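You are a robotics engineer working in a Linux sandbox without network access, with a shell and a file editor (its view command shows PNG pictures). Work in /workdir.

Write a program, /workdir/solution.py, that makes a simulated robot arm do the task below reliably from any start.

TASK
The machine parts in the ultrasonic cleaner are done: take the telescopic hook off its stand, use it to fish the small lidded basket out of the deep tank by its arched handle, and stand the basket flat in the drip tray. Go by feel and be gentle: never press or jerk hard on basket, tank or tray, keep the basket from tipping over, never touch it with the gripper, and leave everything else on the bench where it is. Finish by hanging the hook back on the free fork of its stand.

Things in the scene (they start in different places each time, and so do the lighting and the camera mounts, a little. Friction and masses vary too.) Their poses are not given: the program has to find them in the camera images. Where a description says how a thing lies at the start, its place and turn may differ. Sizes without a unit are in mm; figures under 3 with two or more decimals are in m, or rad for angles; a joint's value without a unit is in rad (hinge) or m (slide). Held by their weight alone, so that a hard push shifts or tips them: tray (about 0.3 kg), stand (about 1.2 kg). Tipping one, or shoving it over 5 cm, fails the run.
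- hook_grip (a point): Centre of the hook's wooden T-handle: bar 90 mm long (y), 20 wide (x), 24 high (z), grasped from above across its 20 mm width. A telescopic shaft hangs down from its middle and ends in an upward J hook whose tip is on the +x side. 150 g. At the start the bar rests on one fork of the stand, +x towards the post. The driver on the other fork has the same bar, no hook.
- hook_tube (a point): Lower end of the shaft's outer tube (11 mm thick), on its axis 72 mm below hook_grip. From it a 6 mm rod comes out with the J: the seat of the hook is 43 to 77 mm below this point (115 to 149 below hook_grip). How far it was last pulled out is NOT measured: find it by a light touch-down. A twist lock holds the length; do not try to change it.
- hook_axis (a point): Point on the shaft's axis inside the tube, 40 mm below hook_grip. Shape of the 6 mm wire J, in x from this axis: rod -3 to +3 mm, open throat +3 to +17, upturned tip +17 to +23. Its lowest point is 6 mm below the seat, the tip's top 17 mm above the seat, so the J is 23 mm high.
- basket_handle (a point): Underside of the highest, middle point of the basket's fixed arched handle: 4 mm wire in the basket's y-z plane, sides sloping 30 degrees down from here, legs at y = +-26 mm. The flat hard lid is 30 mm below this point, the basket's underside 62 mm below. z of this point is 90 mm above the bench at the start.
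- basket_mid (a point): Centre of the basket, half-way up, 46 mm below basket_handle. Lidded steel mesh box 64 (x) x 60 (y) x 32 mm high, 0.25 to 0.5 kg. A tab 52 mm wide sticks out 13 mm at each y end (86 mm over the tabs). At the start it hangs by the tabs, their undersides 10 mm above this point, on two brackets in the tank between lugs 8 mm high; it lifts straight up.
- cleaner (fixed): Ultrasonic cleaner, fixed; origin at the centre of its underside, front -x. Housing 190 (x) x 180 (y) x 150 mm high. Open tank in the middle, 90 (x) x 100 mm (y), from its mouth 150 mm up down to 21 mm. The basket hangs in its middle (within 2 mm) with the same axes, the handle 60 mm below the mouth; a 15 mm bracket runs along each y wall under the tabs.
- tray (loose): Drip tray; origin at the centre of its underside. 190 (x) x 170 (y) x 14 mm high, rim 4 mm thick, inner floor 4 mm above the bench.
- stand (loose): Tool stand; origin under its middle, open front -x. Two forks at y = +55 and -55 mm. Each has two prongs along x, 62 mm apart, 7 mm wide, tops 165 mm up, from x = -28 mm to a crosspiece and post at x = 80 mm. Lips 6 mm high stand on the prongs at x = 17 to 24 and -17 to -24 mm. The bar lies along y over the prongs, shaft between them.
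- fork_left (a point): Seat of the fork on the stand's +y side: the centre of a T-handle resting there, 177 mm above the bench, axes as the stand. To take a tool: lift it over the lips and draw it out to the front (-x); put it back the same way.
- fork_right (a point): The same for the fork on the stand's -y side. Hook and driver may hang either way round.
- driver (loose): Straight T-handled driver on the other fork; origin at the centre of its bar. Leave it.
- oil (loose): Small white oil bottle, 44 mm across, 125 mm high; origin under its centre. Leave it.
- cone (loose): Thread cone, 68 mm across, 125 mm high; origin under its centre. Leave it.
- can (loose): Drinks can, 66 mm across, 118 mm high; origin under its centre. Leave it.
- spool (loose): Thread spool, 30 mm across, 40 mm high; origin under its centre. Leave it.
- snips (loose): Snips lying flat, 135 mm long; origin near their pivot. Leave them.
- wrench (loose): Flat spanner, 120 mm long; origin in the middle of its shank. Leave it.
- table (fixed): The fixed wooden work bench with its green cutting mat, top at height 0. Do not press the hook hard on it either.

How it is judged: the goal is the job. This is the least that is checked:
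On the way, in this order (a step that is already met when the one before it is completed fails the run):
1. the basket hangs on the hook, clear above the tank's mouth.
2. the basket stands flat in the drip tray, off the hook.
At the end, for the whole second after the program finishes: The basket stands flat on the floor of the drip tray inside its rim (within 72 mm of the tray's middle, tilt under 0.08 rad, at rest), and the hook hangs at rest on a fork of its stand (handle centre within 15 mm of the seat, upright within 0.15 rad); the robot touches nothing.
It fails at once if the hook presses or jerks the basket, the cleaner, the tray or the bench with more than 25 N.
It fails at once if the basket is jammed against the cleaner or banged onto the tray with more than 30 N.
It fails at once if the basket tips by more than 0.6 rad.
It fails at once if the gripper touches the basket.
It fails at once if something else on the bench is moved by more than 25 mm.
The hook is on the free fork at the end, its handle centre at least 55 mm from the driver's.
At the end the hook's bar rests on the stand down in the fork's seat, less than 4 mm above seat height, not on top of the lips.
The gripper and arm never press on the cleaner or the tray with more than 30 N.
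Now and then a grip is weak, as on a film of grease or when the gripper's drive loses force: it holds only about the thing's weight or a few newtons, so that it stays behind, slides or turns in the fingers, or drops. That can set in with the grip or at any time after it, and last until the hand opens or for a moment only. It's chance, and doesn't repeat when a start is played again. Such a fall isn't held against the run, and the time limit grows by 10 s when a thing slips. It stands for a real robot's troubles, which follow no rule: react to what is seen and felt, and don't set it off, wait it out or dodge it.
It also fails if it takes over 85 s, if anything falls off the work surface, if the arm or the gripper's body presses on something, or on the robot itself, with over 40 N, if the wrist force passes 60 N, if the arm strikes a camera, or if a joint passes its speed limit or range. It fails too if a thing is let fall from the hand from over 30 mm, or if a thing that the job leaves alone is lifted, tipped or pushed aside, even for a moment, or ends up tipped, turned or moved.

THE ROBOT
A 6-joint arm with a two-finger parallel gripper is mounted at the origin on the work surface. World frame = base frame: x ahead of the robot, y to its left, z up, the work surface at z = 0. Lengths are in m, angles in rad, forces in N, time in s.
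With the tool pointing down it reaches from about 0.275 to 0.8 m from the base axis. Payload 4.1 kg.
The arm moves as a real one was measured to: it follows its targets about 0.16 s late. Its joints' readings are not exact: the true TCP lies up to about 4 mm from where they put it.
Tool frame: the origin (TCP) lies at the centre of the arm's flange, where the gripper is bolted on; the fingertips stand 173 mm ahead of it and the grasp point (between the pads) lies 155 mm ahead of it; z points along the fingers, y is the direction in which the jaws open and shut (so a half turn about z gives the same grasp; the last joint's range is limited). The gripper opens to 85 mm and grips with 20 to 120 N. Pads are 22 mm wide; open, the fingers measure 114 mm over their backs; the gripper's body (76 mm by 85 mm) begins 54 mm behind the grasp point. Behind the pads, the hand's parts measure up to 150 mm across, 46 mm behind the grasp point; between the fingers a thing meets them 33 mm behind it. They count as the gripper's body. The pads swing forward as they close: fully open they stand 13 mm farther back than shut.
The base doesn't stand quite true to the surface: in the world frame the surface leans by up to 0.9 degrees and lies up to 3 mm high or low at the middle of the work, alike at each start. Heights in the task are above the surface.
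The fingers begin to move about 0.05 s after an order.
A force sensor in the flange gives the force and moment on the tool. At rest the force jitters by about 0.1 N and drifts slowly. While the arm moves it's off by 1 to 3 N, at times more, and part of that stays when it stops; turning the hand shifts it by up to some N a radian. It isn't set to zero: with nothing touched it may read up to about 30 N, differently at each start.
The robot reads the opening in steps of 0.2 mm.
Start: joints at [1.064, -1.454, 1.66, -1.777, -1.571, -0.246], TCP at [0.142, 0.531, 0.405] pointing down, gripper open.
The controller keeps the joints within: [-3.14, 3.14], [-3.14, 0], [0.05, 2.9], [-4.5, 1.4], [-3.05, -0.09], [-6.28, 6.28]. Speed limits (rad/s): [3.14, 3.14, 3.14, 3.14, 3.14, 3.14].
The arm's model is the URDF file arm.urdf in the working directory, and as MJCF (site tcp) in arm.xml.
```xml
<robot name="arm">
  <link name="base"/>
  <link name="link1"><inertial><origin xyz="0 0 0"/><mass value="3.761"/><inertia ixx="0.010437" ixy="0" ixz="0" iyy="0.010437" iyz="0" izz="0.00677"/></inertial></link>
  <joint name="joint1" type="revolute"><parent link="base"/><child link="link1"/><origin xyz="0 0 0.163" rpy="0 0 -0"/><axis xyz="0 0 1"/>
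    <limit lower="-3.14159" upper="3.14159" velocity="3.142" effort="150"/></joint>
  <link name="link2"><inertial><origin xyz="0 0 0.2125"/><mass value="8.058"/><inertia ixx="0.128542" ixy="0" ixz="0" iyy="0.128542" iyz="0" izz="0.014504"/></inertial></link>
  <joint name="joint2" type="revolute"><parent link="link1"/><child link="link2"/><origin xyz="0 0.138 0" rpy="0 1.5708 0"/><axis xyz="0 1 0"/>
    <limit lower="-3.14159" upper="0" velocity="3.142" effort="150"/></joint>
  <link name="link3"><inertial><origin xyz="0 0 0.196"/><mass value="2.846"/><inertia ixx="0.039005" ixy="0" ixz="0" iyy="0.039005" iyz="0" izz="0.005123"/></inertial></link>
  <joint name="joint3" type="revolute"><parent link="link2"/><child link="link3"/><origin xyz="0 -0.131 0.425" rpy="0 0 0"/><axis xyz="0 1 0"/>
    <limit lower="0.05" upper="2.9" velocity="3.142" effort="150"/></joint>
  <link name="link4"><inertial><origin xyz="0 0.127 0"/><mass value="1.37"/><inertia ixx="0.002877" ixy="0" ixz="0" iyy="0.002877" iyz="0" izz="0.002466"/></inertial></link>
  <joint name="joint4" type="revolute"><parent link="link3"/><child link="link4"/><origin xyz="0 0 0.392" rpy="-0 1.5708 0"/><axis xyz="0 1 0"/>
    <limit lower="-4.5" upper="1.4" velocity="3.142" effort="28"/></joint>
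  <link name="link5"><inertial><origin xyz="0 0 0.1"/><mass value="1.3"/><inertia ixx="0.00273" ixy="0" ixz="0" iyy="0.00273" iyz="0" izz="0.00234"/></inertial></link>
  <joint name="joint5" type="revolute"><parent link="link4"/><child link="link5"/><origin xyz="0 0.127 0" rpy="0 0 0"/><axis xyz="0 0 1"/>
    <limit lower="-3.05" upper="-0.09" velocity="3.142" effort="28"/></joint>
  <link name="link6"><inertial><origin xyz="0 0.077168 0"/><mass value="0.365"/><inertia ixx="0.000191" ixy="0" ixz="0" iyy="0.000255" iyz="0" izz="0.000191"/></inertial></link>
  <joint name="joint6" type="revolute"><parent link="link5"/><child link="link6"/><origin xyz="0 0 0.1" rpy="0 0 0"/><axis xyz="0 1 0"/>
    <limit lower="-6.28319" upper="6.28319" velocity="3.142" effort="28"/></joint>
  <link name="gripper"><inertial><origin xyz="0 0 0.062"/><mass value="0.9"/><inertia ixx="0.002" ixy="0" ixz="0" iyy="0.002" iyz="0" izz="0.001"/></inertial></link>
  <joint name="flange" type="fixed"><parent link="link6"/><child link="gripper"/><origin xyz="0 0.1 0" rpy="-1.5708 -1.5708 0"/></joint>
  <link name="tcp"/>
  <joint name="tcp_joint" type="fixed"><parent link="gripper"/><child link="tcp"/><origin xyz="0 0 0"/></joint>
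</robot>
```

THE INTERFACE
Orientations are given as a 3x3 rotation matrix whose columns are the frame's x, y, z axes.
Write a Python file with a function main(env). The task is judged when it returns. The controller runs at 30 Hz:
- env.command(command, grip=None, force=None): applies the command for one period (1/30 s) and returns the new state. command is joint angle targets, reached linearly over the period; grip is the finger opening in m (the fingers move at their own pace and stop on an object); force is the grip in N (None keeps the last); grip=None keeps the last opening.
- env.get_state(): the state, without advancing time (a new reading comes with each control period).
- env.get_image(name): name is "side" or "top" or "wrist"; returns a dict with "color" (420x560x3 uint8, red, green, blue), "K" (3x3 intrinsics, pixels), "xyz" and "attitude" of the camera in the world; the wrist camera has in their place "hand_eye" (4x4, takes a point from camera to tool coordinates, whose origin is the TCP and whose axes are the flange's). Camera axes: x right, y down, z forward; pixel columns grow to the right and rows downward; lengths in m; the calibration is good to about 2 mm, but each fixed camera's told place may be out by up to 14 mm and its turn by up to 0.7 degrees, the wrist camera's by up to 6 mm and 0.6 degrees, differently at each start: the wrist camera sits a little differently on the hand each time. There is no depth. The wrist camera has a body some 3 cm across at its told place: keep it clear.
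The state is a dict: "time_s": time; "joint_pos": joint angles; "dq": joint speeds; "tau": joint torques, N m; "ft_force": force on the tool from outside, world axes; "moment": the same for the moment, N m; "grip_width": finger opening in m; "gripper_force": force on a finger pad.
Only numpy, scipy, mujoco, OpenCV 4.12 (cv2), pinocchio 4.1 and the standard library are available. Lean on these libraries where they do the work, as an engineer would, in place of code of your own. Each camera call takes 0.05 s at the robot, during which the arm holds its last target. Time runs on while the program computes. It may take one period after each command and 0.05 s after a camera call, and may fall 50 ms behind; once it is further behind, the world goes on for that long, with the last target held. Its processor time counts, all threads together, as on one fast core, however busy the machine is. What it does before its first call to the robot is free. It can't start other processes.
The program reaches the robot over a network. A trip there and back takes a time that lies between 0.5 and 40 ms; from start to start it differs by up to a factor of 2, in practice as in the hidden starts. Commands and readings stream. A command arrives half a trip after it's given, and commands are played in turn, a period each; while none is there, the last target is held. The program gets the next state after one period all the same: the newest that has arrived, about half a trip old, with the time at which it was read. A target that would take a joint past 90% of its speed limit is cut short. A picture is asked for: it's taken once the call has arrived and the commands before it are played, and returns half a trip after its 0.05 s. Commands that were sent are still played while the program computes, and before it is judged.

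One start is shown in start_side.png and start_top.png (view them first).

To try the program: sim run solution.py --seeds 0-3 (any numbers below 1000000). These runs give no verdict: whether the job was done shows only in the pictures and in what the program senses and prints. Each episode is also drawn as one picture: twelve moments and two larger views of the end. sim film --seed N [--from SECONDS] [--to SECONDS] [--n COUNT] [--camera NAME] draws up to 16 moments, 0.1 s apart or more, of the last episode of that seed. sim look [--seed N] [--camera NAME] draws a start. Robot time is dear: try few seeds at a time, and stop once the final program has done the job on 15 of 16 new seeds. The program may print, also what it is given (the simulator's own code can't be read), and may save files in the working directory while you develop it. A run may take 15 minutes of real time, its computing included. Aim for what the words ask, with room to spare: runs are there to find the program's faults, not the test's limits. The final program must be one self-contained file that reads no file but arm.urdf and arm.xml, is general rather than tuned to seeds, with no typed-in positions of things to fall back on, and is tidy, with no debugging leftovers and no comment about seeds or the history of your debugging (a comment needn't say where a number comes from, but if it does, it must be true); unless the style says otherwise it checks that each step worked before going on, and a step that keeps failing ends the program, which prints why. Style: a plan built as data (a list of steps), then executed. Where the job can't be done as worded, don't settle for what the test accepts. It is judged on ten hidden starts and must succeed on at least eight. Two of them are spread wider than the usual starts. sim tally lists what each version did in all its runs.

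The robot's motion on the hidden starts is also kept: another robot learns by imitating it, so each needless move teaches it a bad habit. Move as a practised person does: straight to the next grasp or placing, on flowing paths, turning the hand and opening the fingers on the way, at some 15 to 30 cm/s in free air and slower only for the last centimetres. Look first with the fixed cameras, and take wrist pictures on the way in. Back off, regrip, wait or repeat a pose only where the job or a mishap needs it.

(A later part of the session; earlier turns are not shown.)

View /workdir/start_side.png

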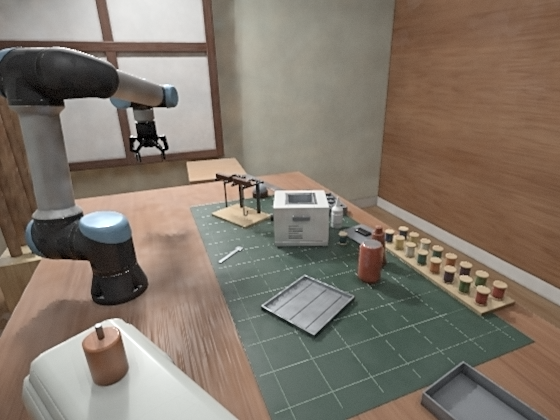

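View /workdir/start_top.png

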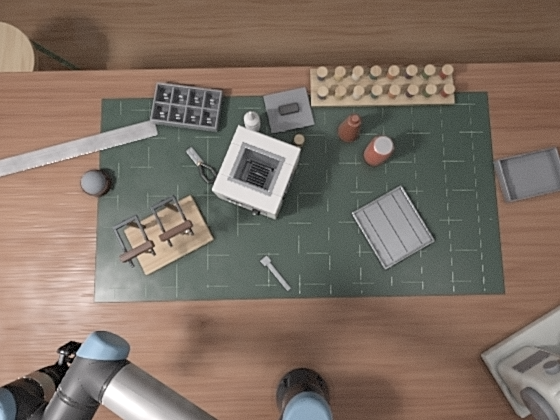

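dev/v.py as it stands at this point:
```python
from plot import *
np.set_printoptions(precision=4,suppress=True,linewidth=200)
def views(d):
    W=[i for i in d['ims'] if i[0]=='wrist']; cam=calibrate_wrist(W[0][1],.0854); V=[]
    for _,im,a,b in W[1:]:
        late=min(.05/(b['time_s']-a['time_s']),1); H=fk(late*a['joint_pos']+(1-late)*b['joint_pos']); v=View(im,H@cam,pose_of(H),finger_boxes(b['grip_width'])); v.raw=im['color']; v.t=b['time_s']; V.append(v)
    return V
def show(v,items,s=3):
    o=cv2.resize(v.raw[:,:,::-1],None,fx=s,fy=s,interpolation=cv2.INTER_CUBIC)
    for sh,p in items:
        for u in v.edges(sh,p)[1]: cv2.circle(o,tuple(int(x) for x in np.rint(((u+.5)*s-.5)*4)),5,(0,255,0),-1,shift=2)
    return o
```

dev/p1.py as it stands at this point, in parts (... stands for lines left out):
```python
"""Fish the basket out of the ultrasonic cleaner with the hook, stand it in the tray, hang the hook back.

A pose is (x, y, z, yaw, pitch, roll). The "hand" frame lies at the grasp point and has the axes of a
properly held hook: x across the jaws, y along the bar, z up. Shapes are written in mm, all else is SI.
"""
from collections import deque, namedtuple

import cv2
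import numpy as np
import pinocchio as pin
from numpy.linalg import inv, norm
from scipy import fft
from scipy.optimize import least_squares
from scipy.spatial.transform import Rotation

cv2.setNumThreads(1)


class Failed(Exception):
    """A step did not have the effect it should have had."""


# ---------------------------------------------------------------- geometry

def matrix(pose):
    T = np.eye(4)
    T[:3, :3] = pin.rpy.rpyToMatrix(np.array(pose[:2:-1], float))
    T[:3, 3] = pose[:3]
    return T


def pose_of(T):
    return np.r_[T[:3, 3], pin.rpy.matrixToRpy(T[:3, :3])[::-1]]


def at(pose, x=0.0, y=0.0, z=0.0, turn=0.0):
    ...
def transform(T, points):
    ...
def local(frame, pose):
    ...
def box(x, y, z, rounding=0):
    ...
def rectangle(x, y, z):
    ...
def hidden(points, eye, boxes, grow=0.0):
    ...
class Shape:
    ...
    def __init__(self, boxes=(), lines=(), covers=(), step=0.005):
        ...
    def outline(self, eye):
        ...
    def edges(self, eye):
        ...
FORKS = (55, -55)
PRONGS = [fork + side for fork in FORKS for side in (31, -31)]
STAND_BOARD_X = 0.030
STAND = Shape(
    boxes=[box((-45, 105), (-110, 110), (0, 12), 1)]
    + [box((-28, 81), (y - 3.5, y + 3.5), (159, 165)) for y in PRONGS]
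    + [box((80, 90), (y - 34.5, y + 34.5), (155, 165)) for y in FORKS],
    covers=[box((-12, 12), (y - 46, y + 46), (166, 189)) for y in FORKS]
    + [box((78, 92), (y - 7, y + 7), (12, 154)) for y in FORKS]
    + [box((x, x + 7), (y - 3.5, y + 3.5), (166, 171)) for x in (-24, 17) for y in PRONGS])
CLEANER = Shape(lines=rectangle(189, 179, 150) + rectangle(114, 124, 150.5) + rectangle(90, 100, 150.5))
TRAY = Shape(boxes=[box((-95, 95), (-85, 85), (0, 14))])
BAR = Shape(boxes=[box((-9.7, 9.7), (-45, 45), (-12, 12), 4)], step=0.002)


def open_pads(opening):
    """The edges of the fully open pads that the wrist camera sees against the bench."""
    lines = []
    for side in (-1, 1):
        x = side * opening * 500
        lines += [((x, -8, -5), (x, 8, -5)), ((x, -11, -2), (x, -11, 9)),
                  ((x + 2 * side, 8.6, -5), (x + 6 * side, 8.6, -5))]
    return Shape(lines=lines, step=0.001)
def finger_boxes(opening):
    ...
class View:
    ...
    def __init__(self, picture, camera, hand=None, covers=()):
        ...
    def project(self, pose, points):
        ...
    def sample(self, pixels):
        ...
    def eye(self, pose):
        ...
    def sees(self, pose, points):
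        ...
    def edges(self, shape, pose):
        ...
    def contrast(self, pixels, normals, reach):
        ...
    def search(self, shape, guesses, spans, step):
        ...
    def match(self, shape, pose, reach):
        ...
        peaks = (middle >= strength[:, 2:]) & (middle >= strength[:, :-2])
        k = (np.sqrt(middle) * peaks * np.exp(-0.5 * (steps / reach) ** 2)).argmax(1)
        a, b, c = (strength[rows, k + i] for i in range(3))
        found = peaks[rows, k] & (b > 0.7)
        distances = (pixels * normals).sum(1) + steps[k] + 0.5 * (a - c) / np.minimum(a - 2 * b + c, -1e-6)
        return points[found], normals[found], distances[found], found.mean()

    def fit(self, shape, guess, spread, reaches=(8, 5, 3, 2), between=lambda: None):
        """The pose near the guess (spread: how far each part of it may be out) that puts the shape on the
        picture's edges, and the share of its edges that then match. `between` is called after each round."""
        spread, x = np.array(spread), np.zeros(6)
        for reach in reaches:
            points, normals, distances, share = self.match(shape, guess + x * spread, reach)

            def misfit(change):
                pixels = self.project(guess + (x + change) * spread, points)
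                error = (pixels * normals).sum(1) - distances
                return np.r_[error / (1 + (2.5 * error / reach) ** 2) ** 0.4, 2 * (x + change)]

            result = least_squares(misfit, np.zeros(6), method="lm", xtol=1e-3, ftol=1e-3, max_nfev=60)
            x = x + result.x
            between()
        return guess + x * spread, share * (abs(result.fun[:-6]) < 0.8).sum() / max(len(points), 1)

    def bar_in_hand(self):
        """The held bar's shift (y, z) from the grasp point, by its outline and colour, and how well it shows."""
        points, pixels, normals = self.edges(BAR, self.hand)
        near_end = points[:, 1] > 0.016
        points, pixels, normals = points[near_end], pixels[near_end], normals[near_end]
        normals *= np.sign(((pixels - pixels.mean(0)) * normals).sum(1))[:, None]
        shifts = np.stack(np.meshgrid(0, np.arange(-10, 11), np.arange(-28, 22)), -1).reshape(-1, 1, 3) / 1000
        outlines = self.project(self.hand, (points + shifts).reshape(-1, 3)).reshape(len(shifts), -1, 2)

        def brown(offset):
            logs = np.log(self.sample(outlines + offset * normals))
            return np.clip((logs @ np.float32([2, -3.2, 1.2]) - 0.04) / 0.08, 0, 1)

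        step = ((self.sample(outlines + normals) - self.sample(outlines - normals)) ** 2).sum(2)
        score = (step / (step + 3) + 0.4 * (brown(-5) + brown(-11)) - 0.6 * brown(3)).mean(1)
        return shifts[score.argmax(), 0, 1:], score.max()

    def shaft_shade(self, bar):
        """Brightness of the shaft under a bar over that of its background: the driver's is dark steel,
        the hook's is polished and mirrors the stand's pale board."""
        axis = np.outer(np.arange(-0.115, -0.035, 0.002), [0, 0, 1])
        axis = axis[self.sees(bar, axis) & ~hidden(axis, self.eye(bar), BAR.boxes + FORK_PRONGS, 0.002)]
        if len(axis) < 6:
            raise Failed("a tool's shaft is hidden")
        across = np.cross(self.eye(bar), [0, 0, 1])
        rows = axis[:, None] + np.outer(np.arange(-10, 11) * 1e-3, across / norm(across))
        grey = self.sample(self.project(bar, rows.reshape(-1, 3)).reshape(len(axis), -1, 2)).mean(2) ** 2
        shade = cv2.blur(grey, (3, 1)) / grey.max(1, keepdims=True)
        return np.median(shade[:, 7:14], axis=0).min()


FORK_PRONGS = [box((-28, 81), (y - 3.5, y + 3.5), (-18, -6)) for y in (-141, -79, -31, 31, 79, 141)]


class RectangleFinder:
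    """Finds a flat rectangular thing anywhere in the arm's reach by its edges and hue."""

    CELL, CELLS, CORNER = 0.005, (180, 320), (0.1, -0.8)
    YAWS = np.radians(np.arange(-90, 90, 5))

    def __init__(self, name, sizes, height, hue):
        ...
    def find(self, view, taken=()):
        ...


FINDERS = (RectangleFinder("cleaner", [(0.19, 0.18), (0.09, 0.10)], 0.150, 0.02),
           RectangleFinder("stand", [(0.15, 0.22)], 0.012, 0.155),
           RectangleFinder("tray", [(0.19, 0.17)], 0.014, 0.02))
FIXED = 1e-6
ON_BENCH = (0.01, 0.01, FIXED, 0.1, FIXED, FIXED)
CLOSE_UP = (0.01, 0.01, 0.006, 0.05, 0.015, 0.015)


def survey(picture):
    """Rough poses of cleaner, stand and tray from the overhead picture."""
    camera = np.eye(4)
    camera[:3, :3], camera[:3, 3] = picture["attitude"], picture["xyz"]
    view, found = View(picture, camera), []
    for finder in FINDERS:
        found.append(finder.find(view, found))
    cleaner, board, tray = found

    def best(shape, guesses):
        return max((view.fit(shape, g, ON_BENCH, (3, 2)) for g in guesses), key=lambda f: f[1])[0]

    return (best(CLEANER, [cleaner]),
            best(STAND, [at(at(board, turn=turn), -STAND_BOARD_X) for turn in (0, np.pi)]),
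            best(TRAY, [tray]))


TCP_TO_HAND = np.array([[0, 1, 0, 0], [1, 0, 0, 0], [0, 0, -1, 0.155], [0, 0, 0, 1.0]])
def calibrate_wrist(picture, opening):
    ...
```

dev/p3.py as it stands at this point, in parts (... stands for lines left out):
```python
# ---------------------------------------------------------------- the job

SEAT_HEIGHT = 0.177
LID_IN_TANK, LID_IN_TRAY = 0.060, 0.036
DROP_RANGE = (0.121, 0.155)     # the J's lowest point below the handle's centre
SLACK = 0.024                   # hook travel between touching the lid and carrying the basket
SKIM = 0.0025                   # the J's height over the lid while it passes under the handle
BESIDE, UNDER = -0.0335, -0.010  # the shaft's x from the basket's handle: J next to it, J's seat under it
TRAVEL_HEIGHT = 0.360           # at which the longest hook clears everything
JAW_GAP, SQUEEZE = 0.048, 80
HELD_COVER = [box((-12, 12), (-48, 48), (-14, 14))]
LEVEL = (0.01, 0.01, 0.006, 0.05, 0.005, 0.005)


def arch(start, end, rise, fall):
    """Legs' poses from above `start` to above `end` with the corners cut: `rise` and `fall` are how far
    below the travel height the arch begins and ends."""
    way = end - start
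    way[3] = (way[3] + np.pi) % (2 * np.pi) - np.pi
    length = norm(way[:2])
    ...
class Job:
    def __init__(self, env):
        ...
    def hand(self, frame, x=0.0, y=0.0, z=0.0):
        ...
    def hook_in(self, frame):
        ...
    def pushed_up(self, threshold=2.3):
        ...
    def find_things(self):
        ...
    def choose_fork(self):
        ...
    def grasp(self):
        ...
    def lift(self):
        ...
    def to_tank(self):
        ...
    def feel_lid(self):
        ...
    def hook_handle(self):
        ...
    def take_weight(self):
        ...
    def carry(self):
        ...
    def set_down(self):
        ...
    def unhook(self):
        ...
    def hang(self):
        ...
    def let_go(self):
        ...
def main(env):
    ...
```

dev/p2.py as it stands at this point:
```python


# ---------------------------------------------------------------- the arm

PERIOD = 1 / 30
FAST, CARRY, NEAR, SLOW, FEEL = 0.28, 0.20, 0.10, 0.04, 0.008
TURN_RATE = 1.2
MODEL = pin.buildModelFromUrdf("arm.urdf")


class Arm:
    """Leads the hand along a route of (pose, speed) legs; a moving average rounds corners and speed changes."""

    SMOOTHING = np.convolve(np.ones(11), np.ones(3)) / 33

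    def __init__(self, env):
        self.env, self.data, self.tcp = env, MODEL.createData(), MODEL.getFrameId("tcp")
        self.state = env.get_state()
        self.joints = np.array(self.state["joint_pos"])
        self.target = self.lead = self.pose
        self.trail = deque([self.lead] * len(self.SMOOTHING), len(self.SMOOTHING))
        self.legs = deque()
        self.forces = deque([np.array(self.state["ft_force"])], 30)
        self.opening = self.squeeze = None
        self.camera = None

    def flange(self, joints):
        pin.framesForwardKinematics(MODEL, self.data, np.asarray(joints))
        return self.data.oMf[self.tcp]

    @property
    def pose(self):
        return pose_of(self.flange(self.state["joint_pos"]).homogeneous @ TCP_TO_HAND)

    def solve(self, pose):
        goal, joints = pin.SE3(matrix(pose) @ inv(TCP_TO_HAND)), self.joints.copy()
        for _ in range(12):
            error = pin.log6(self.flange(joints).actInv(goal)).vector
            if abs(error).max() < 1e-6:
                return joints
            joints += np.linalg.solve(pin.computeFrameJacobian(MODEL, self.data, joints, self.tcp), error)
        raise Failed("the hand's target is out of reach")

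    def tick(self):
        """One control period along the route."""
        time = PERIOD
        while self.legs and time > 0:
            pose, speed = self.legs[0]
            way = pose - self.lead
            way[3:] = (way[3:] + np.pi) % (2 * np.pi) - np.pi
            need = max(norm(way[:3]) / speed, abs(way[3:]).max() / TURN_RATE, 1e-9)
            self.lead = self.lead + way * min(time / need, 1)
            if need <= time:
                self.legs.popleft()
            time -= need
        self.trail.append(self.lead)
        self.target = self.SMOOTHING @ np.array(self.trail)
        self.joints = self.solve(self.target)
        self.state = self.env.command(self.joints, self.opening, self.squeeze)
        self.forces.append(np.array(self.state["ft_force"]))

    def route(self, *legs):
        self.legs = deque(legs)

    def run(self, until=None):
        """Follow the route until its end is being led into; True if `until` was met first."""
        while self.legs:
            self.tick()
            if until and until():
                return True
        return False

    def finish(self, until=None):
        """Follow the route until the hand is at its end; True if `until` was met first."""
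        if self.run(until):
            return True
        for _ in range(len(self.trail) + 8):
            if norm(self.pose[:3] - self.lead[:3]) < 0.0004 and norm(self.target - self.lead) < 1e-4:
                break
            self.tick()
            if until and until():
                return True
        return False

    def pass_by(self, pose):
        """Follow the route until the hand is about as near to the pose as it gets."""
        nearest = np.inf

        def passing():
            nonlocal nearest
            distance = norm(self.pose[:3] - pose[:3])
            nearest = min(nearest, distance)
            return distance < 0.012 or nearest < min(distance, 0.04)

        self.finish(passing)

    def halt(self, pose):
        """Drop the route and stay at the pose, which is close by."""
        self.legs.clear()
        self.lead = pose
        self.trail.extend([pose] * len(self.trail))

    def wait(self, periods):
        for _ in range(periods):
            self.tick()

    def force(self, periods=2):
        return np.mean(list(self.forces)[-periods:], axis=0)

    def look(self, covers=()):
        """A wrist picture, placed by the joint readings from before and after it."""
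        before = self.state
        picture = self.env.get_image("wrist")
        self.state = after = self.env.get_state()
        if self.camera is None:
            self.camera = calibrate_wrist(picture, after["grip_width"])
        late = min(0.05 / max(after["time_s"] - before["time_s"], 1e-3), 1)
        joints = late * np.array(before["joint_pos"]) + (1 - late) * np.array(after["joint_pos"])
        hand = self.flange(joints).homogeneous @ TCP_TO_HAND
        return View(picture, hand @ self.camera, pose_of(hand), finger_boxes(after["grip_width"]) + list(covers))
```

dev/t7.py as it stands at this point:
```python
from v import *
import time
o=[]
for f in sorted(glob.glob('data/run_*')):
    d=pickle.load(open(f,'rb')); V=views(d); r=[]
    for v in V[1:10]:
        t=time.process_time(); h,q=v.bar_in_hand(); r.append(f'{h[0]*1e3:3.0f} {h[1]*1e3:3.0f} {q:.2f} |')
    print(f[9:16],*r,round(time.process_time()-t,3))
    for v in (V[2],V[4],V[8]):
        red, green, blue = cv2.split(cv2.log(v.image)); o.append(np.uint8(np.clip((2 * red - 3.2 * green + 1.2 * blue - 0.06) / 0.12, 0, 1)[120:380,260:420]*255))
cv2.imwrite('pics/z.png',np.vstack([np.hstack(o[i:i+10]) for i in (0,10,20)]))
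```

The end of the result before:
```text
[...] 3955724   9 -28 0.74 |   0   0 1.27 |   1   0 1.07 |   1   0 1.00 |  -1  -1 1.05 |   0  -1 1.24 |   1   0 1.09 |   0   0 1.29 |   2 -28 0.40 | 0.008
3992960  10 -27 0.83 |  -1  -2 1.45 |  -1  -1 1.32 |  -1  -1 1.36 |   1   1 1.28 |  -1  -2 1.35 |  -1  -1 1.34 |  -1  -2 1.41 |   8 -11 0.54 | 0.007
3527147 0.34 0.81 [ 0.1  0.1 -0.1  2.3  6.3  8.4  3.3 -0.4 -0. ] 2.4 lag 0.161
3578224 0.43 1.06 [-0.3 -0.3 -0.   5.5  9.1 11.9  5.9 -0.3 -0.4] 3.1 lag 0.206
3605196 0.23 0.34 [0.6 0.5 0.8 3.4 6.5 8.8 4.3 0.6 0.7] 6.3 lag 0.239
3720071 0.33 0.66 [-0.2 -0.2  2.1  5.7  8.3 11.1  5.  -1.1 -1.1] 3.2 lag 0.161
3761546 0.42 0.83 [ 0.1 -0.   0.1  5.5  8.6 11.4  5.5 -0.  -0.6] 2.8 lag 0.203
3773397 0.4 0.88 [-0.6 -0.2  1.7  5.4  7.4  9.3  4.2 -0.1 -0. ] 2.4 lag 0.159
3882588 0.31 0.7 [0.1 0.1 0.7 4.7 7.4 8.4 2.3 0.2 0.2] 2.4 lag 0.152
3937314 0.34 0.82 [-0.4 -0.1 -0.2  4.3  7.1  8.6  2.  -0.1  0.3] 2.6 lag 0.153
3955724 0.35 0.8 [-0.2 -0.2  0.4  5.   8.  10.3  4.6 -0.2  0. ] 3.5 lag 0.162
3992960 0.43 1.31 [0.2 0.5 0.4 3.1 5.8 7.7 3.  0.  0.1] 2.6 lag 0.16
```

```bash
cd /workdir; python - <<'E'
s=open('dev/p1.py').read()
s=s.replace(", between=lambda: None):","):").replace(" `between` is called after each round.","").replace("            between()\n","")
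s=s.replace("from scipy.spatial.transform import Rotation\n","")
s=s.replace('''    """A step did not have the effect it should have had."""
''','''    """A step did not have the effect it should have had."""


class Slipped(Failed):
    """The grip is weak, or the hook has moved in the fingers."""


class Dropped(Failed):
    """The hook is no longer between the fingers."""
''')
s=s.replace('''

FORK_PRONGS = [box((-28, 81), (y - 3.5, y + 3.5), (-18, -6)) for y in (-141, -79, -31, 31, 79, 141)]
''','')
s=s.replace('''step=0.002)
''','''step=0.002)
BASKET = Shape(lines=rectangle(64, 60, 32) + [((-26, y, 28), (26, y, 28)) for y in (-43, 43)], step=0.003)
PRONGS_FROM_BAR = [box((-28, 81), (y - 3.5, y + 3.5), (-18, -6)) for y in (-141, -79, -31, 31, 79, 141)]
HELD_BAR = [box((-12, 12), (-48, 48), (-14, 14))]
''',1).replace("BAR.boxes + FORK_PRONGS","BAR.boxes + PRONGS_FROM_BAR")
s=s.replace("best(CLEANER, [cleaner])","best(CLEANER, [at(cleaner, turn=turn) for turn in (0, np.pi / 2)])")
s=s.replace("CLOSE_UP = (0.01, 0.01, 0.006, 0.05, 0.015, 0.015)\n","LEVEL = (0.01, 0.01, 0.006, 0.05, 0.005, 0.005)\nLEANING = (0.01, 0.01, 0.006, 0.05, 0.015, 0.015)\n")
s=s.replace('''    def bar_in_hand(self):''','''    def locate(self, name, shape, guess, span, spread):
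        """The pose of a thing that lies within `span` of the guess."""
        pose, share = self.fit(shape, self.search(shape, [guess], (span, span, 0), 0.002), spread)
        if share < 0.55:
            raise Failed(f"the wrist picture does not show the {name} where it should be")
        return pose

    def bar_in_hand(self):''')
open('dev/p1.py','w').write(s)

s=open('dev/p2.py').read()
s=s.replace("        self.camera = None\n","        self.camera = None\n        self.watch = watch\n").replace("def __init__(self, env):","def __init__(self, env, watch):")
s=s.replace('''        self.forces.append(np.array(self.state["ft_force"]))
''','''        self.forces.append(np.array(self.state["ft_force"]))
        self.watch()
''')
s=s.replace('deque([np.array(self.state["ft_force"])], 30)','deque([np.array(self.state["ft_force"])] * 12, 12)')
s=s.replace("def pass_by(self, pose):","def pass_by(self, pose, within=0.012):").replace("distance < 0.012 or","distance < within or")
s=s.replace("is about as near to the pose as it gets.","is within this distance of the pose, or as near as it gets.")
s=s.replace('''    def force(self, periods=2):
        return np.mean(list(self.forces)[-periods:], axis=0)
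''','''    def lift_force(self, periods):
        return np.mean([force[2] for force in self.forces][-periods:])

    def jolt(self):
        """How far the newest force reading has left those before it, which takes out the sensor's drift."""
        return self.forces[-1] - np.median(list(self.forces)[:-2], axis=0)
''')
open('dev/p2.py','w').write(s)
E
cat > dev/p3.py <<'E'


# ---------------------------------------------------------------- the job

SEAT_HEIGHT = 0.177
LID_IN_TANK, TRAY_FLOOR, BASKET_HEIGHT = 0.060, 0.004, 0.032
SHORTEST, LONGEST = 0.121, 0.155   # how far the J's lowest point may be below the handle's centre
SLACK = 0.024                      # the hook's travel between touching the lid and carrying the basket
SKIM = 0.0025                      # the J's height over the lid while it passes under the handle
BESIDE, UNDER = -0.0335, -0.010    # the shaft's x from the basket's handle: J beside it, J's seat under it
TRAVEL_HEIGHT = 0.360              # of the hand, with the longest hook clear of everything on the bench
MOST_SAG = 0.028                   # how far the bar can slide down the pads and still be held
JAW_GAP, SQUEEZE, HARD_SQUEEZE = 0.048, 70, 120
TOUCH, KNOCK = 2.0, 14.0


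def crossing(start, end, rise, fall):
    """Poses from `rise` below the start to `fall` below the end, with both corners cut."""
    way = end - start
    way[3] = (way[3] + np.pi) % (2 * np.pi) - np.pi
    length = max(norm(way[:2]), 1e-6)
    poses = [at(start, z=-rise), start + way * min(rise / length, 0.4)]
    middle = start + way / 2
    if norm(middle[:2]) < 0.33:
        middle[:2] *= 0.33 / norm(middle[:2])
        poses.append(middle)
    return poses + [end - way * min(fall / length, 0.4), at(end, z=-fall)]


class Job:
    """The steps' actions and what they have learnt. `site` is the frame under the basket, in the tank or
    in the tray, and `touch` the hand's height in it at which the J touches the basket's lid."""

    def __init__(self, env):
        self.env, self.arm = env, Arm(env, self.watch)
        self.cleaner = self.stand = self.tray = self.fork = self.seat = self.site = None
        self.touch = self.weight = self.bar_shift = None
        self.holding = False
        self.suspect = False   # the grip has been weak since the fingers last closed
        self.sag = 0.0         # how far the hook may have slid since it was taken from the stand
        self.regrips = 0

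    # ------------------------------------------------------------ sensing

    def watch(self):
        """Runs every control period."""
        arm = self.arm
        if norm(arm.jolt()) > KNOCK:
            arm.halt(arm.pose)
            arm.forces.extend([arm.forces[-1]] * len(arm.forces))
            raise Failed("the hand knocked against something")
        if self.holding and arm.state["grip_width"] < 0.012:
            self.holding = False
            raise Dropped("the hook fell out of the fingers")
        if self.holding and arm.state["gripper_force"] < SQUEEZE / 2:
            self.distrust_grip()

    def distrust_grip(self):
        self.suspect, self.sag, self.arm.squeeze = True, MOST_SAG, HARD_SQUEEZE

    def look_holding(self):
        """A wrist picture, which also tells whether the bar has moved in the fingers."""
        view = self.arm.look()
        shift, score = view.bar_in_hand()
        if abs(shift - self.bar_shift).max() > 0.0055 or score < 0.7:
            self.distrust_grip()
        view.covers += HELD_BAR
        return view

    def check_grip(self):
        if self.suspect:
            raise Slipped("the grip on the hook is weak")

    def place(self, frame):
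        return local(frame, self.arm.pose)

    def height(self):
        """Of the J over the lid."""
        return self.place(self.site)[2] - self.touch

    def over_lid(self, x, height):
        return at(self.site, x, 0, self.touch + height)

    def feel_down(self, lowest, ease, threshold=TOUCH):
        """Follow the route and then sink slowly to `lowest`. On meeting something, ease off upwards and
        return the pose of the touch."""
        arm = self.arm
        arm.legs.append((lowest, FEEL))
        while arm.finish(lambda: arm.jolt()[2] > threshold and norm(arm.target[:3] - arm.pose[:3]) < 0.006):
            contact, free = arm.pose, arm.forces[-1][2] - arm.jolt()[2]
            arm.halt(at(contact, z=ease))
            arm.wait(2)
            if arm.lift_force(3) - free > threshold:
                return contact
            arm.route((lowest, FEEL))
        return None

    def close(self):
        arm = self.arm
        arm.opening, arm.squeeze = 0.0, SQUEEZE
        for _ in range(15):
            arm.tick()
            if arm.state["gripper_force"] > 0.8 * SQUEEZE:
                break
        arm.wait(2)
        if not 0.014 < arm.state["grip_width"] < 0.025:
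            raise Dropped("the fingers did not close on the hook's bar")
        self.holding, self.suspect = True, False

    def find_bar(self):
        """The hook's bar on its fork, seen from above. Also updates the stand."""
        view = self.arm.look()
        self.stand = view.locate("stand", STAND, self.stand, 0.012, LEANING)
        self.seat = at(self.stand, 0, self.fork, SEAT_HEIGHT)
        spread = (0.004, 0.004, FIXED, 0.1, FIXED, FIXED)
        bar, share = view.fit(BAR, self.seat, spread)
        if share < 0.5 or abs(local(self.seat, bar)).max() > 0.004:
            guesses = [at(self.seat, z=z, turn=turn) for z in (0, 0.006) for turn in (-0.2, -0.1, 0, 0.1, 0.2)]
            bar, share = view.fit(BAR, view.search(BAR, guesses, (0.03, 0.015, 0), 0.001), spread, (3, 2))
        if share < 0.4:
            raise Failed("the hook's bar is not on its fork")
        return bar

    # ------------------------------------------------------------ actions

    def find_things(self):
        self.cleaner, self.stand, self.tray = survey(self.env.get_image("top"))
        self.arm.camera = calibrate_wrist(self.env.get_image("wrist"), self.arm.state["grip_width"])

    def choose_fork(self):
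        arm = self.arm
        viewpoint = at(self.stand, -0.105, 0.07, 0.28)
        arm.route((viewpoint, FAST), (at(self.stand, -0.03, 0.02, 0.27), 0.16))
        arm.pass_by(viewpoint)
        view = arm.look()
        self.stand = view.locate("stand", STAND, self.stand, 0.04, LEANING)
        shades = [view.shaft_shade(at(self.stand, 0, y / 1000, SEAT_HEIGHT)) for y in FORKS]
        if max(shades) < 1.12 * min(shades):
            raise Failed("hook and driver look alike")
        self.fork = FORKS[np.argmax(shades)] / 1000

    def grasp(self):
        arm = self.arm
        arm.opening, arm.squeeze = JAW_GAP, SQUEEZE
        above = at(self.stand, 0, self.fork, 0.25)
        arm.route((above, CARRY), (at(above, z=-0.04), NEAR))
        arm.pass_by(above)
        bar = self.find_bar()
        arm.route((at(bar, z=0.03), NEAR), (at(bar, z=0.008), NEAR), (bar, SLOW))
        arm.finish(lambda: norm(self.place(bar)) < 0.001)
        self.close()
        self.sag, self.bar_shift = 0.0, np.zeros(2)

    def lift(self):
        arm = self.arm
        start = arm.lead
        arm.route((at(start, z=0.022), 0.06))
        if not arm.finish(lambda: self.suspect or self.place(start)[2] > 0.011):
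            raise Failed("the hand did not rise")
        if not self.suspect:
            self.look_holding()
        self.check_grip()

    def draw_out(self):
        arm = self.arm
        arm.route((at(self.seat, -0.05, 0, 0.027), 0.14), (at(self.seat, -0.055, 0, TRAVEL_HEIGHT - SEAT_HEIGHT), FAST))
        arm.finish(lambda: self.suspect or self.place(self.seat)[0] < -0.018)
        self.check_grip()

    def go_to_tank(self):
        arm = self.arm
        self.cleaner = at(self.cleaner, turn=np.pi * round((arm.lead[3] - self.cleaner[3]) / np.pi))
        above = at(self.cleaner, BESIDE, 0, TRAVEL_HEIGHT - 0.012 + self.sag)
        arm.legs.extend([(above, FAST), (at(above, z=-0.02), 0.12)])
        arm.pass_by(above, 0.04)
        rough = self.cleaner
        self.cleaner = self.look_holding().locate("cleaner", CLEANER, rough, 0.04, LEVEL)
        self.tray[:3] += self.cleaner[:3] - rough[:3]

    def find_lid(self):
        arm = self.arm

        def beside(z):
            return at(self.cleaner, BESIDE, 0, z)

        def highest():
            return LID_IN_TANK + LONGEST + self.sag + 0.005

        arm.route((beside(0.32 + self.sag), 0.16), (beside(highest() + 0.015), 0.16))
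        arm.pass_by(beside(highest() + 0.06))
        self.site = self.cleaner = self.look_holding().locate("cleaner", CLEANER, self.cleaner, 0.004, LEVEL)
        arm.route((beside(highest() + 0.002), 0.06))
        contact = self.feel_down(beside(LID_IN_TANK + SHORTEST - 0.005), SKIM)
        self.touch = local(self.site, arm.lead if contact is None else contact)[2]
        self.look_holding()
        self.check_grip()
        if contact is None:
            raise Failed("the hook met no lid in the tank")

    def hook_handle(self):
        arm = self.arm
        arm.route((self.over_lid(self.place(self.site)[0], SKIM), SLOW), (self.over_lid(UNDER, SKIM), SLOW))
        arm.finish(lambda: norm(arm.jolt()[:2]) > 4 or self.place(self.site)[0] > UNDER - 0.006)
        if norm(arm.jolt()[:2]) > 4:
            raise Failed("the hook's tip did not pass under the handle")
        self.check_grip()

    def take_weight(self):
        arm = self.arm
        arm.route((self.over_lid(UNDER, SLACK + 0.028), 0.05))
        arm.finish(lambda: self.suspect or self.height() > SLACK - 0.007)
        empty = arm.lift_force(8)
        arm.finish(lambda: self.suspect or self.height() > SLACK + 0.011)
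        self.check_grip()
        self.weight = empty - arm.lift_force(4)
        self.look_holding()
        self.check_grip()
        if self.weight < 1.2:
            raise Failed("the basket's weight did not come onto the hook")

    def carry(self):
        arm = self.arm
        top = self.over_lid(UNDER, 0.18)
        self.site = np.r_[self.tray[:3], self.site[3:]]
        self.touch += TRAY_FLOOR + BASKET_HEIGHT - LID_IN_TANK
        over = at(self.site, UNDER, 0, local(self.cleaner, top)[2])
        arm.route((top, 0.15), *[(pose, CARRY) for pose in crossing(top, over, 0, 0.06)[2:]],
                  (self.over_lid(UNDER, SLACK + 0.05), CARRY))
        arm.pass_by(at(over, z=-0.06))

    def find_tray(self):
        self.arm.tick()
        self.tray = self.look_holding().locate("tray", TRAY, self.tray, 0.024, LEVEL)
        self.site = np.r_[self.tray[:3], self.site[3:]]

    def set_down(self):
        arm = self.arm
        self.check_grip()
        arm.route((self.over_lid(UNDER, SLACK + 0.018), 0.15), (self.over_lid(UNDER, 0.010), 0.03))
        arm.finish(lambda: self.suspect or self.height() < SLACK + 0.009)
        loaded = arm.lift_force(6)
        landed = arm.finish(lambda: self.suspect or arm.lift_force(2) - loaded > 0.6 * self.weight)
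        self.check_grip()
        landed = landed and abs(self.height() - SLACK) < 0.007
        if landed:
            self.touch += self.height() - SLACK + 0.001
            arm.route((self.over_lid(UNDER, SKIM + 0.003), 0.025))
            arm.finish(lambda: self.height() < 0.016)
        contact = self.feel_down(self.over_lid(UNDER, SKIM if landed else -0.010), SKIM, TOUCH + 0.5)
        if contact is not None:
            self.touch = local(self.site, contact)[2]
        self.check_grip()
        if contact is None and not landed:
            raise Failed("the basket did not land in the tray")

    def unhook(self):
        arm = self.arm
        clear = BESIDE - 0.003
        arm.route((self.over_lid(self.place(self.site)[0], SKIM), SLOW), (self.over_lid(clear, SKIM), SLOW))
        arm.finish(lambda: self.place(self.site)[0] < clear + 0.008)
        self.check_grip()
        empty = arm.lift_force(8)
        arm.route((self.over_lid(clear, 0.032), 0.07))
        arm.finish(lambda: self.suspect or self.height() > 0.013)
        self.check_grip()
        view = self.look_holding()
        self.check_grip()
        basket = view.locate("basket", BASKET, at(self.site, z=TRAY_FLOOR), 0.01, ON_BENCH)
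        if norm(local(self.site, basket)[:2]) > 0.03:
            raise Failed("the basket was dragged away")

    def go_to_stand(self):
        arm = self.arm
        here = self.place(self.site)
        top = at(self.site, here[0], here[1], TRAVEL_HEIGHT + self.sag)
        over = at(self.seat, -0.055, 0, TRAVEL_HEIGHT - SEAT_HEIGHT + self.sag)
        arm.route(*[(pose, FAST) for pose in crossing(top, over, 0.06, 0)],
                  (at(self.seat, -0.052, 0, 0.03 + MOST_SAG), 0.22))
        arm.pass_by(at(over, z=-0.05))

    def find_fork(self):
        self.arm.tick()
        stand = self.look_holding().locate("stand", STAND, self.stand, 0.012, LEANING)
        if norm(local(self.seat, at(stand, 0, self.fork, SEAT_HEIGHT))[:2]) > 0.004:
            self.stand = np.r_[stand[:2], self.stand[2], stand[3], self.stand[4:]]
            self.seat = at(self.stand, 0, self.fork, SEAT_HEIGHT)

    def enter_fork(self):
        self.arm.route((at(self.seat, -0.05, 0, 0.024 + self.sag), 0.22), (at(self.seat, z=0.017 + self.sag), 0.12))
        self.arm.run()

    def seat_hook(self):
        arm = self.arm
        height = local(self.seat, arm.lead)[2]
        arm.route((at(self.seat, z=height), SLOW))
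        if self.sag:
            self.feel_down(at(self.seat, z=-0.002 if self.bar_shift[1] < 0.003 else -0.02), 0.0003, 4.0)
        else:
            arm.legs.append((at(self.seat, z=0.0025), 0.03))
            contact = self.feel_down(at(self.seat, z=-0.0003), 0.0003)
        arm.wait(1)

    def let_go(self):
        arm = self.arm
        self.holding, arm.opening = False, JAW_GAP
        arm.wait(5)
        arm.route((at(arm.lead, z=0.03), CARRY), (at(self.seat, z=0.075), CARRY))
        arm.finish()

    def check_hook(self):
        if abs(local(self.seat, self.find_bar())).max() > 0.008:
            raise Failed("the hook is not down in the fork's seat")

    # ------------------------------------------------------------ repairs

    def stop(self):
        self.arm.halt(self.arm.target)

    def regrip(self):
        """Stand the hook on the lid, which also pushes it back up in a weak grip; then open and close the
        fingers before it can topple."""
        arm = self.arm
        x = local(self.site, arm.target)[0]
        arm.route((self.over_lid(x, min(self.height(), MOST_SAG + 0.006)), 0.05))
        lowest = self.over_lid(x, max(-0.003, LID_IN_TANK + SHORTEST - 0.005 - self.touch)
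                               if self.site is self.cleaner else -0.006)
        contact = self.feel_down(lowest, 0.0, 7.0)
        arm.wait(3)
        self.touch = self.place(self.site)[2]
        self.regrips += 1
        self.holding, arm.opening = False, min(0.021 + 0.006 * self.regrips, JAW_GAP)
        arm.wait(2 + self.regrips)
        self.close()
        self.bar_shift = arm.look().bar_in_hand()[0]
        self.watch()
        self.check_grip()

    def back_out(self):
        """Lower the hook until the basket is off it, slide it out and raise it for a new look."""
        arm = self.arm
        x = self.place(self.site)[0]
        arm.route((self.over_lid(x, min(self.height(), SKIM + 0.006)), SLOW))
        self.feel_down(self.over_lid(x, SKIM), SKIM, 7.0)
        arm.route((at(arm.lead, BESIDE - x), SLOW))
        arm.finish()
        arm.route((at(self.site, BESIDE, 0, 0.32), CARRY))
        arm.run()


# ---------------------------------------------------------------- the plan

# `remedies` maps a kind of failure to the repairs to make, followed by the step of the plan to go on from.
Step = namedtuple("Step", "name action remedies")
TRIES = 3

RETAKE = {Dropped: ["stop", "let go", "grasp"], Failed: ["stop", "seat hook", "let go", "grasp"]}
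REHOOK = {Slipped: ["stop", "regrip", "hook handle"], Dropped: None, Failed: ["stop", "back out", "find lid"]}
REPLACE = {Slipped: ["regrip", "unhook"], Dropped: None}
REHANG = {Dropped: ["stop", "let go"], Failed: ["stop", "let go"]}

PLAN = [
    Step("find things", Job.find_things, {Failed: ["find things"]}),
    Step("choose fork", Job.choose_fork, {Failed: ["choose fork"]}),
    Step("grasp", Job.grasp, {Failed: ["stop", "let go", "grasp"]}),
    Step("lift", Job.lift, RETAKE),
    Step("draw out", Job.draw_out, RETAKE),
    Step("go to tank", Job.go_to_tank, {Dropped: None, Failed: ["go to tank"]}),
    Step("find lid", Job.find_lid, {**REHOOK, Failed: ["find lid"]}),
    Step("hook handle", Job.hook_handle, REHOOK),
    Step("take weight", Job.take_weight, REHOOK),
    Step("carry", Job.carry, {}),
    Step("find tray", Job.find_tray, {Dropped: None, Failed: ["find tray"]}),
    Step("set down", Job.set_down, REPLACE),
    Step("unhook", Job.unhook, {**REPLACE, Slipped: ["stop", "regrip", "unhook"]}),
    Step("go to stand", Job.go_to_stand, {}),
    Step("find fork", Job.find_fork, {Dropped: None, Failed: ["find fork"]}),
    Step("enter fork", Job.enter_fork, REHANG),
    Step("seat hook", Job.seat_hook, REHANG),
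    Step("let go", Job.let_go, {}),
    Step("check hook", Job.check_hook, {Failed: ["grasp", "lift", "seat hook"]}),
]
REPAIRS = [
    Step("stop", Job.stop, {}),
    Step("regrip", Job.regrip, {}),
    Step("back out", Job.back_out, {}),
]


def main(env):
    job, steps = Job(env), {step.name: step for step in PLAN + REPAIRS}
    failures = Counter()
    todo = deque((step, step) for step in PLAN)
    while todo:
        step, answerable = todo.popleft()
        env.mark(step.name)
        try:
            step.action(job)
        except Failed as failure:
            print(f"{step.name}: {failure}")
            failures[answerable.name] += 1
            remedy = answerable.remedies.get(type(failure), answerable.remedies.get(Failed))
            if remedy is None or failures[answerable.name] > TRIES:
                print(f"Giving up at the step '{answerable.name}'.")
                return
            todo = deque([(steps[name], answerable) for name in remedy[:-1]]
                         + [(later, later) for later in PLAN[PLAN.index(steps[remedy[-1]]):]])
    print("The basket stands in the tray and the hook is back on its fork.")
E
sed -i 's/import deque, namedtuple/import Counter, deque, namedtuple/' dev/p1.py
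python - <<'E'
s=open('/workdir/dev/p2.py').read()
s=s.replace('''        if self.camera is None:
            self.camera = calibrate_wrist(picture, after["grip_width"])
''','').replace("def look(self, covers=()):","def look(self):").replace(' + list(covers))',')')
open('/workdir/dev/p2.py','w').write(s)
E
cat > dev/t7.py <<'E'
from v import *
o=[]
for f in sorted(glob.glob('data/run_*')):
    d=pickle.load(open(f,'rb')); V=views(d); v=V[7]; v.covers+=HELD_BAR
    c=v.hand.copy(); tr=survey(d['ims'][0][1])[2]; V[6].covers+=HELD_BAR; tr=V[6].locate('t',TRAY,tr,.04,LEVEL); site=np.r_[tr[:3],c[3:]]
    g=at(site,z=.004); b,q=v.fit(BASKET,v.search(BASKET,[g],(.01,.01,0),.002),ON_BENCH)
    g2=at(site,.025,.02,z=.004); b2,q2=v.fit(BASKET,v.search(BASKET,[g2],(.01,.01,0),.002),ON_BENCH)
    print(local(site,b)*1e3,round(b[3]-site[3],3),round(q,2),round(q2,2)); o.append(show(v,[(BASKET,b)],2)[160:520,480:880])
cv2.imwrite('pics/z.png',np.vstack([np.hstack(o[:5]),np.hstack(o[5:10])]))
E
python dev/t7.py
```

View /workdir/pics/z.png

```text
[-9.5986 -0.6549  3.9973] -0.004 0.57 0.25
[ 2.0451 -0.9085  3.9959] -0.001 0.6 0.28
[-0.0554 -2.2102  4.0001] -0.02 0.64 0.12
[-2.4243 -1.7501  3.9998] -0.003 0.62 0.2
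[-1.5043 -3.3369  3.9983] -0.002 0.67 0.39
[-1.5862  0.5541  3.9988] -0.009 0.84 0.2
[-2.1189 -1.6478  3.9996] -0.003 0.62 0.24
[-2.4578 -0.0471  4.001 ] -0.002 0.86 0.21
[-10.0803   3.7892   3.9999] -0.004 0.6 0.11
[-2.2341  0.6722  3.9958] 0.004 0.8 0.29
```

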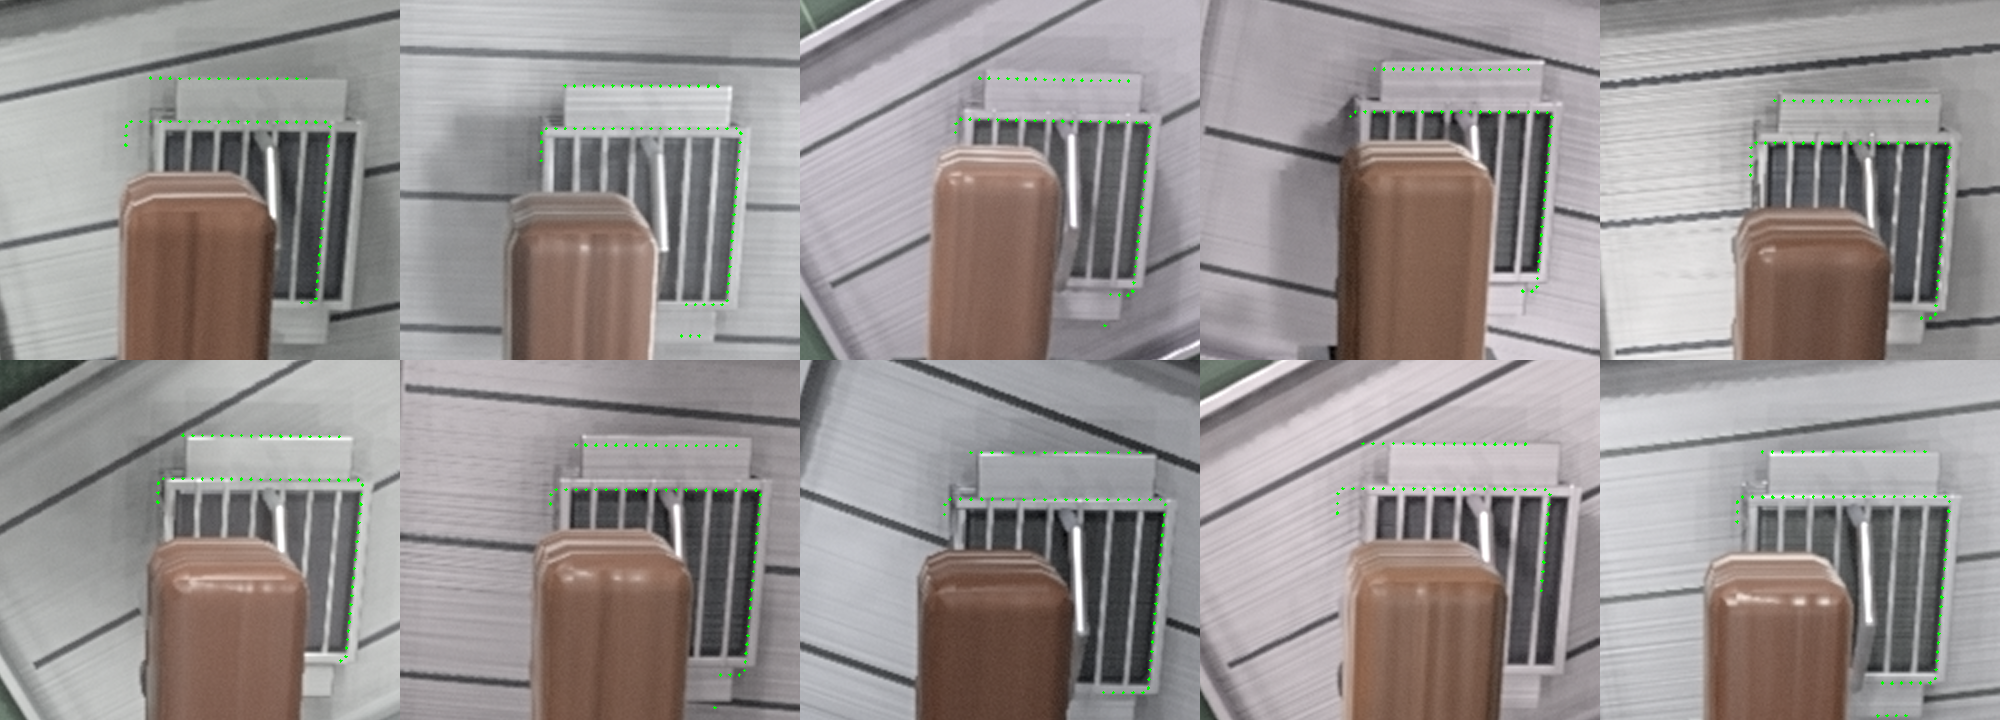

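```bash
cd /workdir; python - <<'E'
s=open('dev/p1.py').read()
s=s.replace("BASKET = Shape(lines=rectangle(64, 60, 32) + [((-26, y, 28), (26, y, 28)) for y in (-43, 43)], step=0.003)",
"""BASKET = Shape(lines=rectangle(59, 55, 32) + [((x + side, -25, 32), (x + side, 25, 32))
                                              for x in np.linspace(-22.9, 22.9, 6) for side in (-0.9, 0.9)])""")
open('dev/p1.py','w').write(s)
E
sed -i 's/b,q=v.fit(BASKET,v.search(BASKET,\[g\],(.01,.01,0),.002),ON_BENCH)/b,q=v.fit(BASKET,v.search(BASKET,[g],(.03,.01,0),.001),ON_BENCH,(2,2))/; s/b2,q2=v.fit(BASKET,v.search(BASKET,\[g2\],(.01,.01,0),.002),ON_BENCH)/b2,q2=v.fit(BASKET,v.search(BASKET,[at(g,.024)],(.03,.01,0),.001),ON_BENCH,(2,2)); print(local(site,b2)[:2]*1e3,end=" ")/' dev/t7.py; python dev/t7.py
```

View /workdir/pics/z.png

```text
[ 0.7512 -1.2642] [ 0.7527 -1.2524  4.0002] -0.004 0.97 0.97
[ 4.1701 -1.2641] [ 4.1701 -1.2641  4.0001] 0.002 1.0 1.0
[2.2413 0.2743] [2.2581 0.2753 3.9982] -0.02 0.93 0.93
[0.0049 0.7261] [0.0049 0.7261 4.0004] -0.001 0.92 0.92
[ 0.7564 -0.8562] [ 0.7564 -0.8562  4.    ] 0.003 0.92 0.92
[ 0.8147 -0.6066] [ 0.8188 -0.6078  3.9993] 0.005 0.91 0.91
[0.1633 0.879 ] [0.1633 0.879  4.0003] -0.002 0.9 0.9
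[-0.1116 -0.5954] [-0.1116 -0.5954  4.0009] -0.005 0.94 0.94
[-1.8837  4.1168] [-1.8837  4.1168  4.0002] 0.001 0.84 0.84
[0.1189 0.0311] [0.1189 0.0311 3.9999] 0.006 0.92 0.92
```

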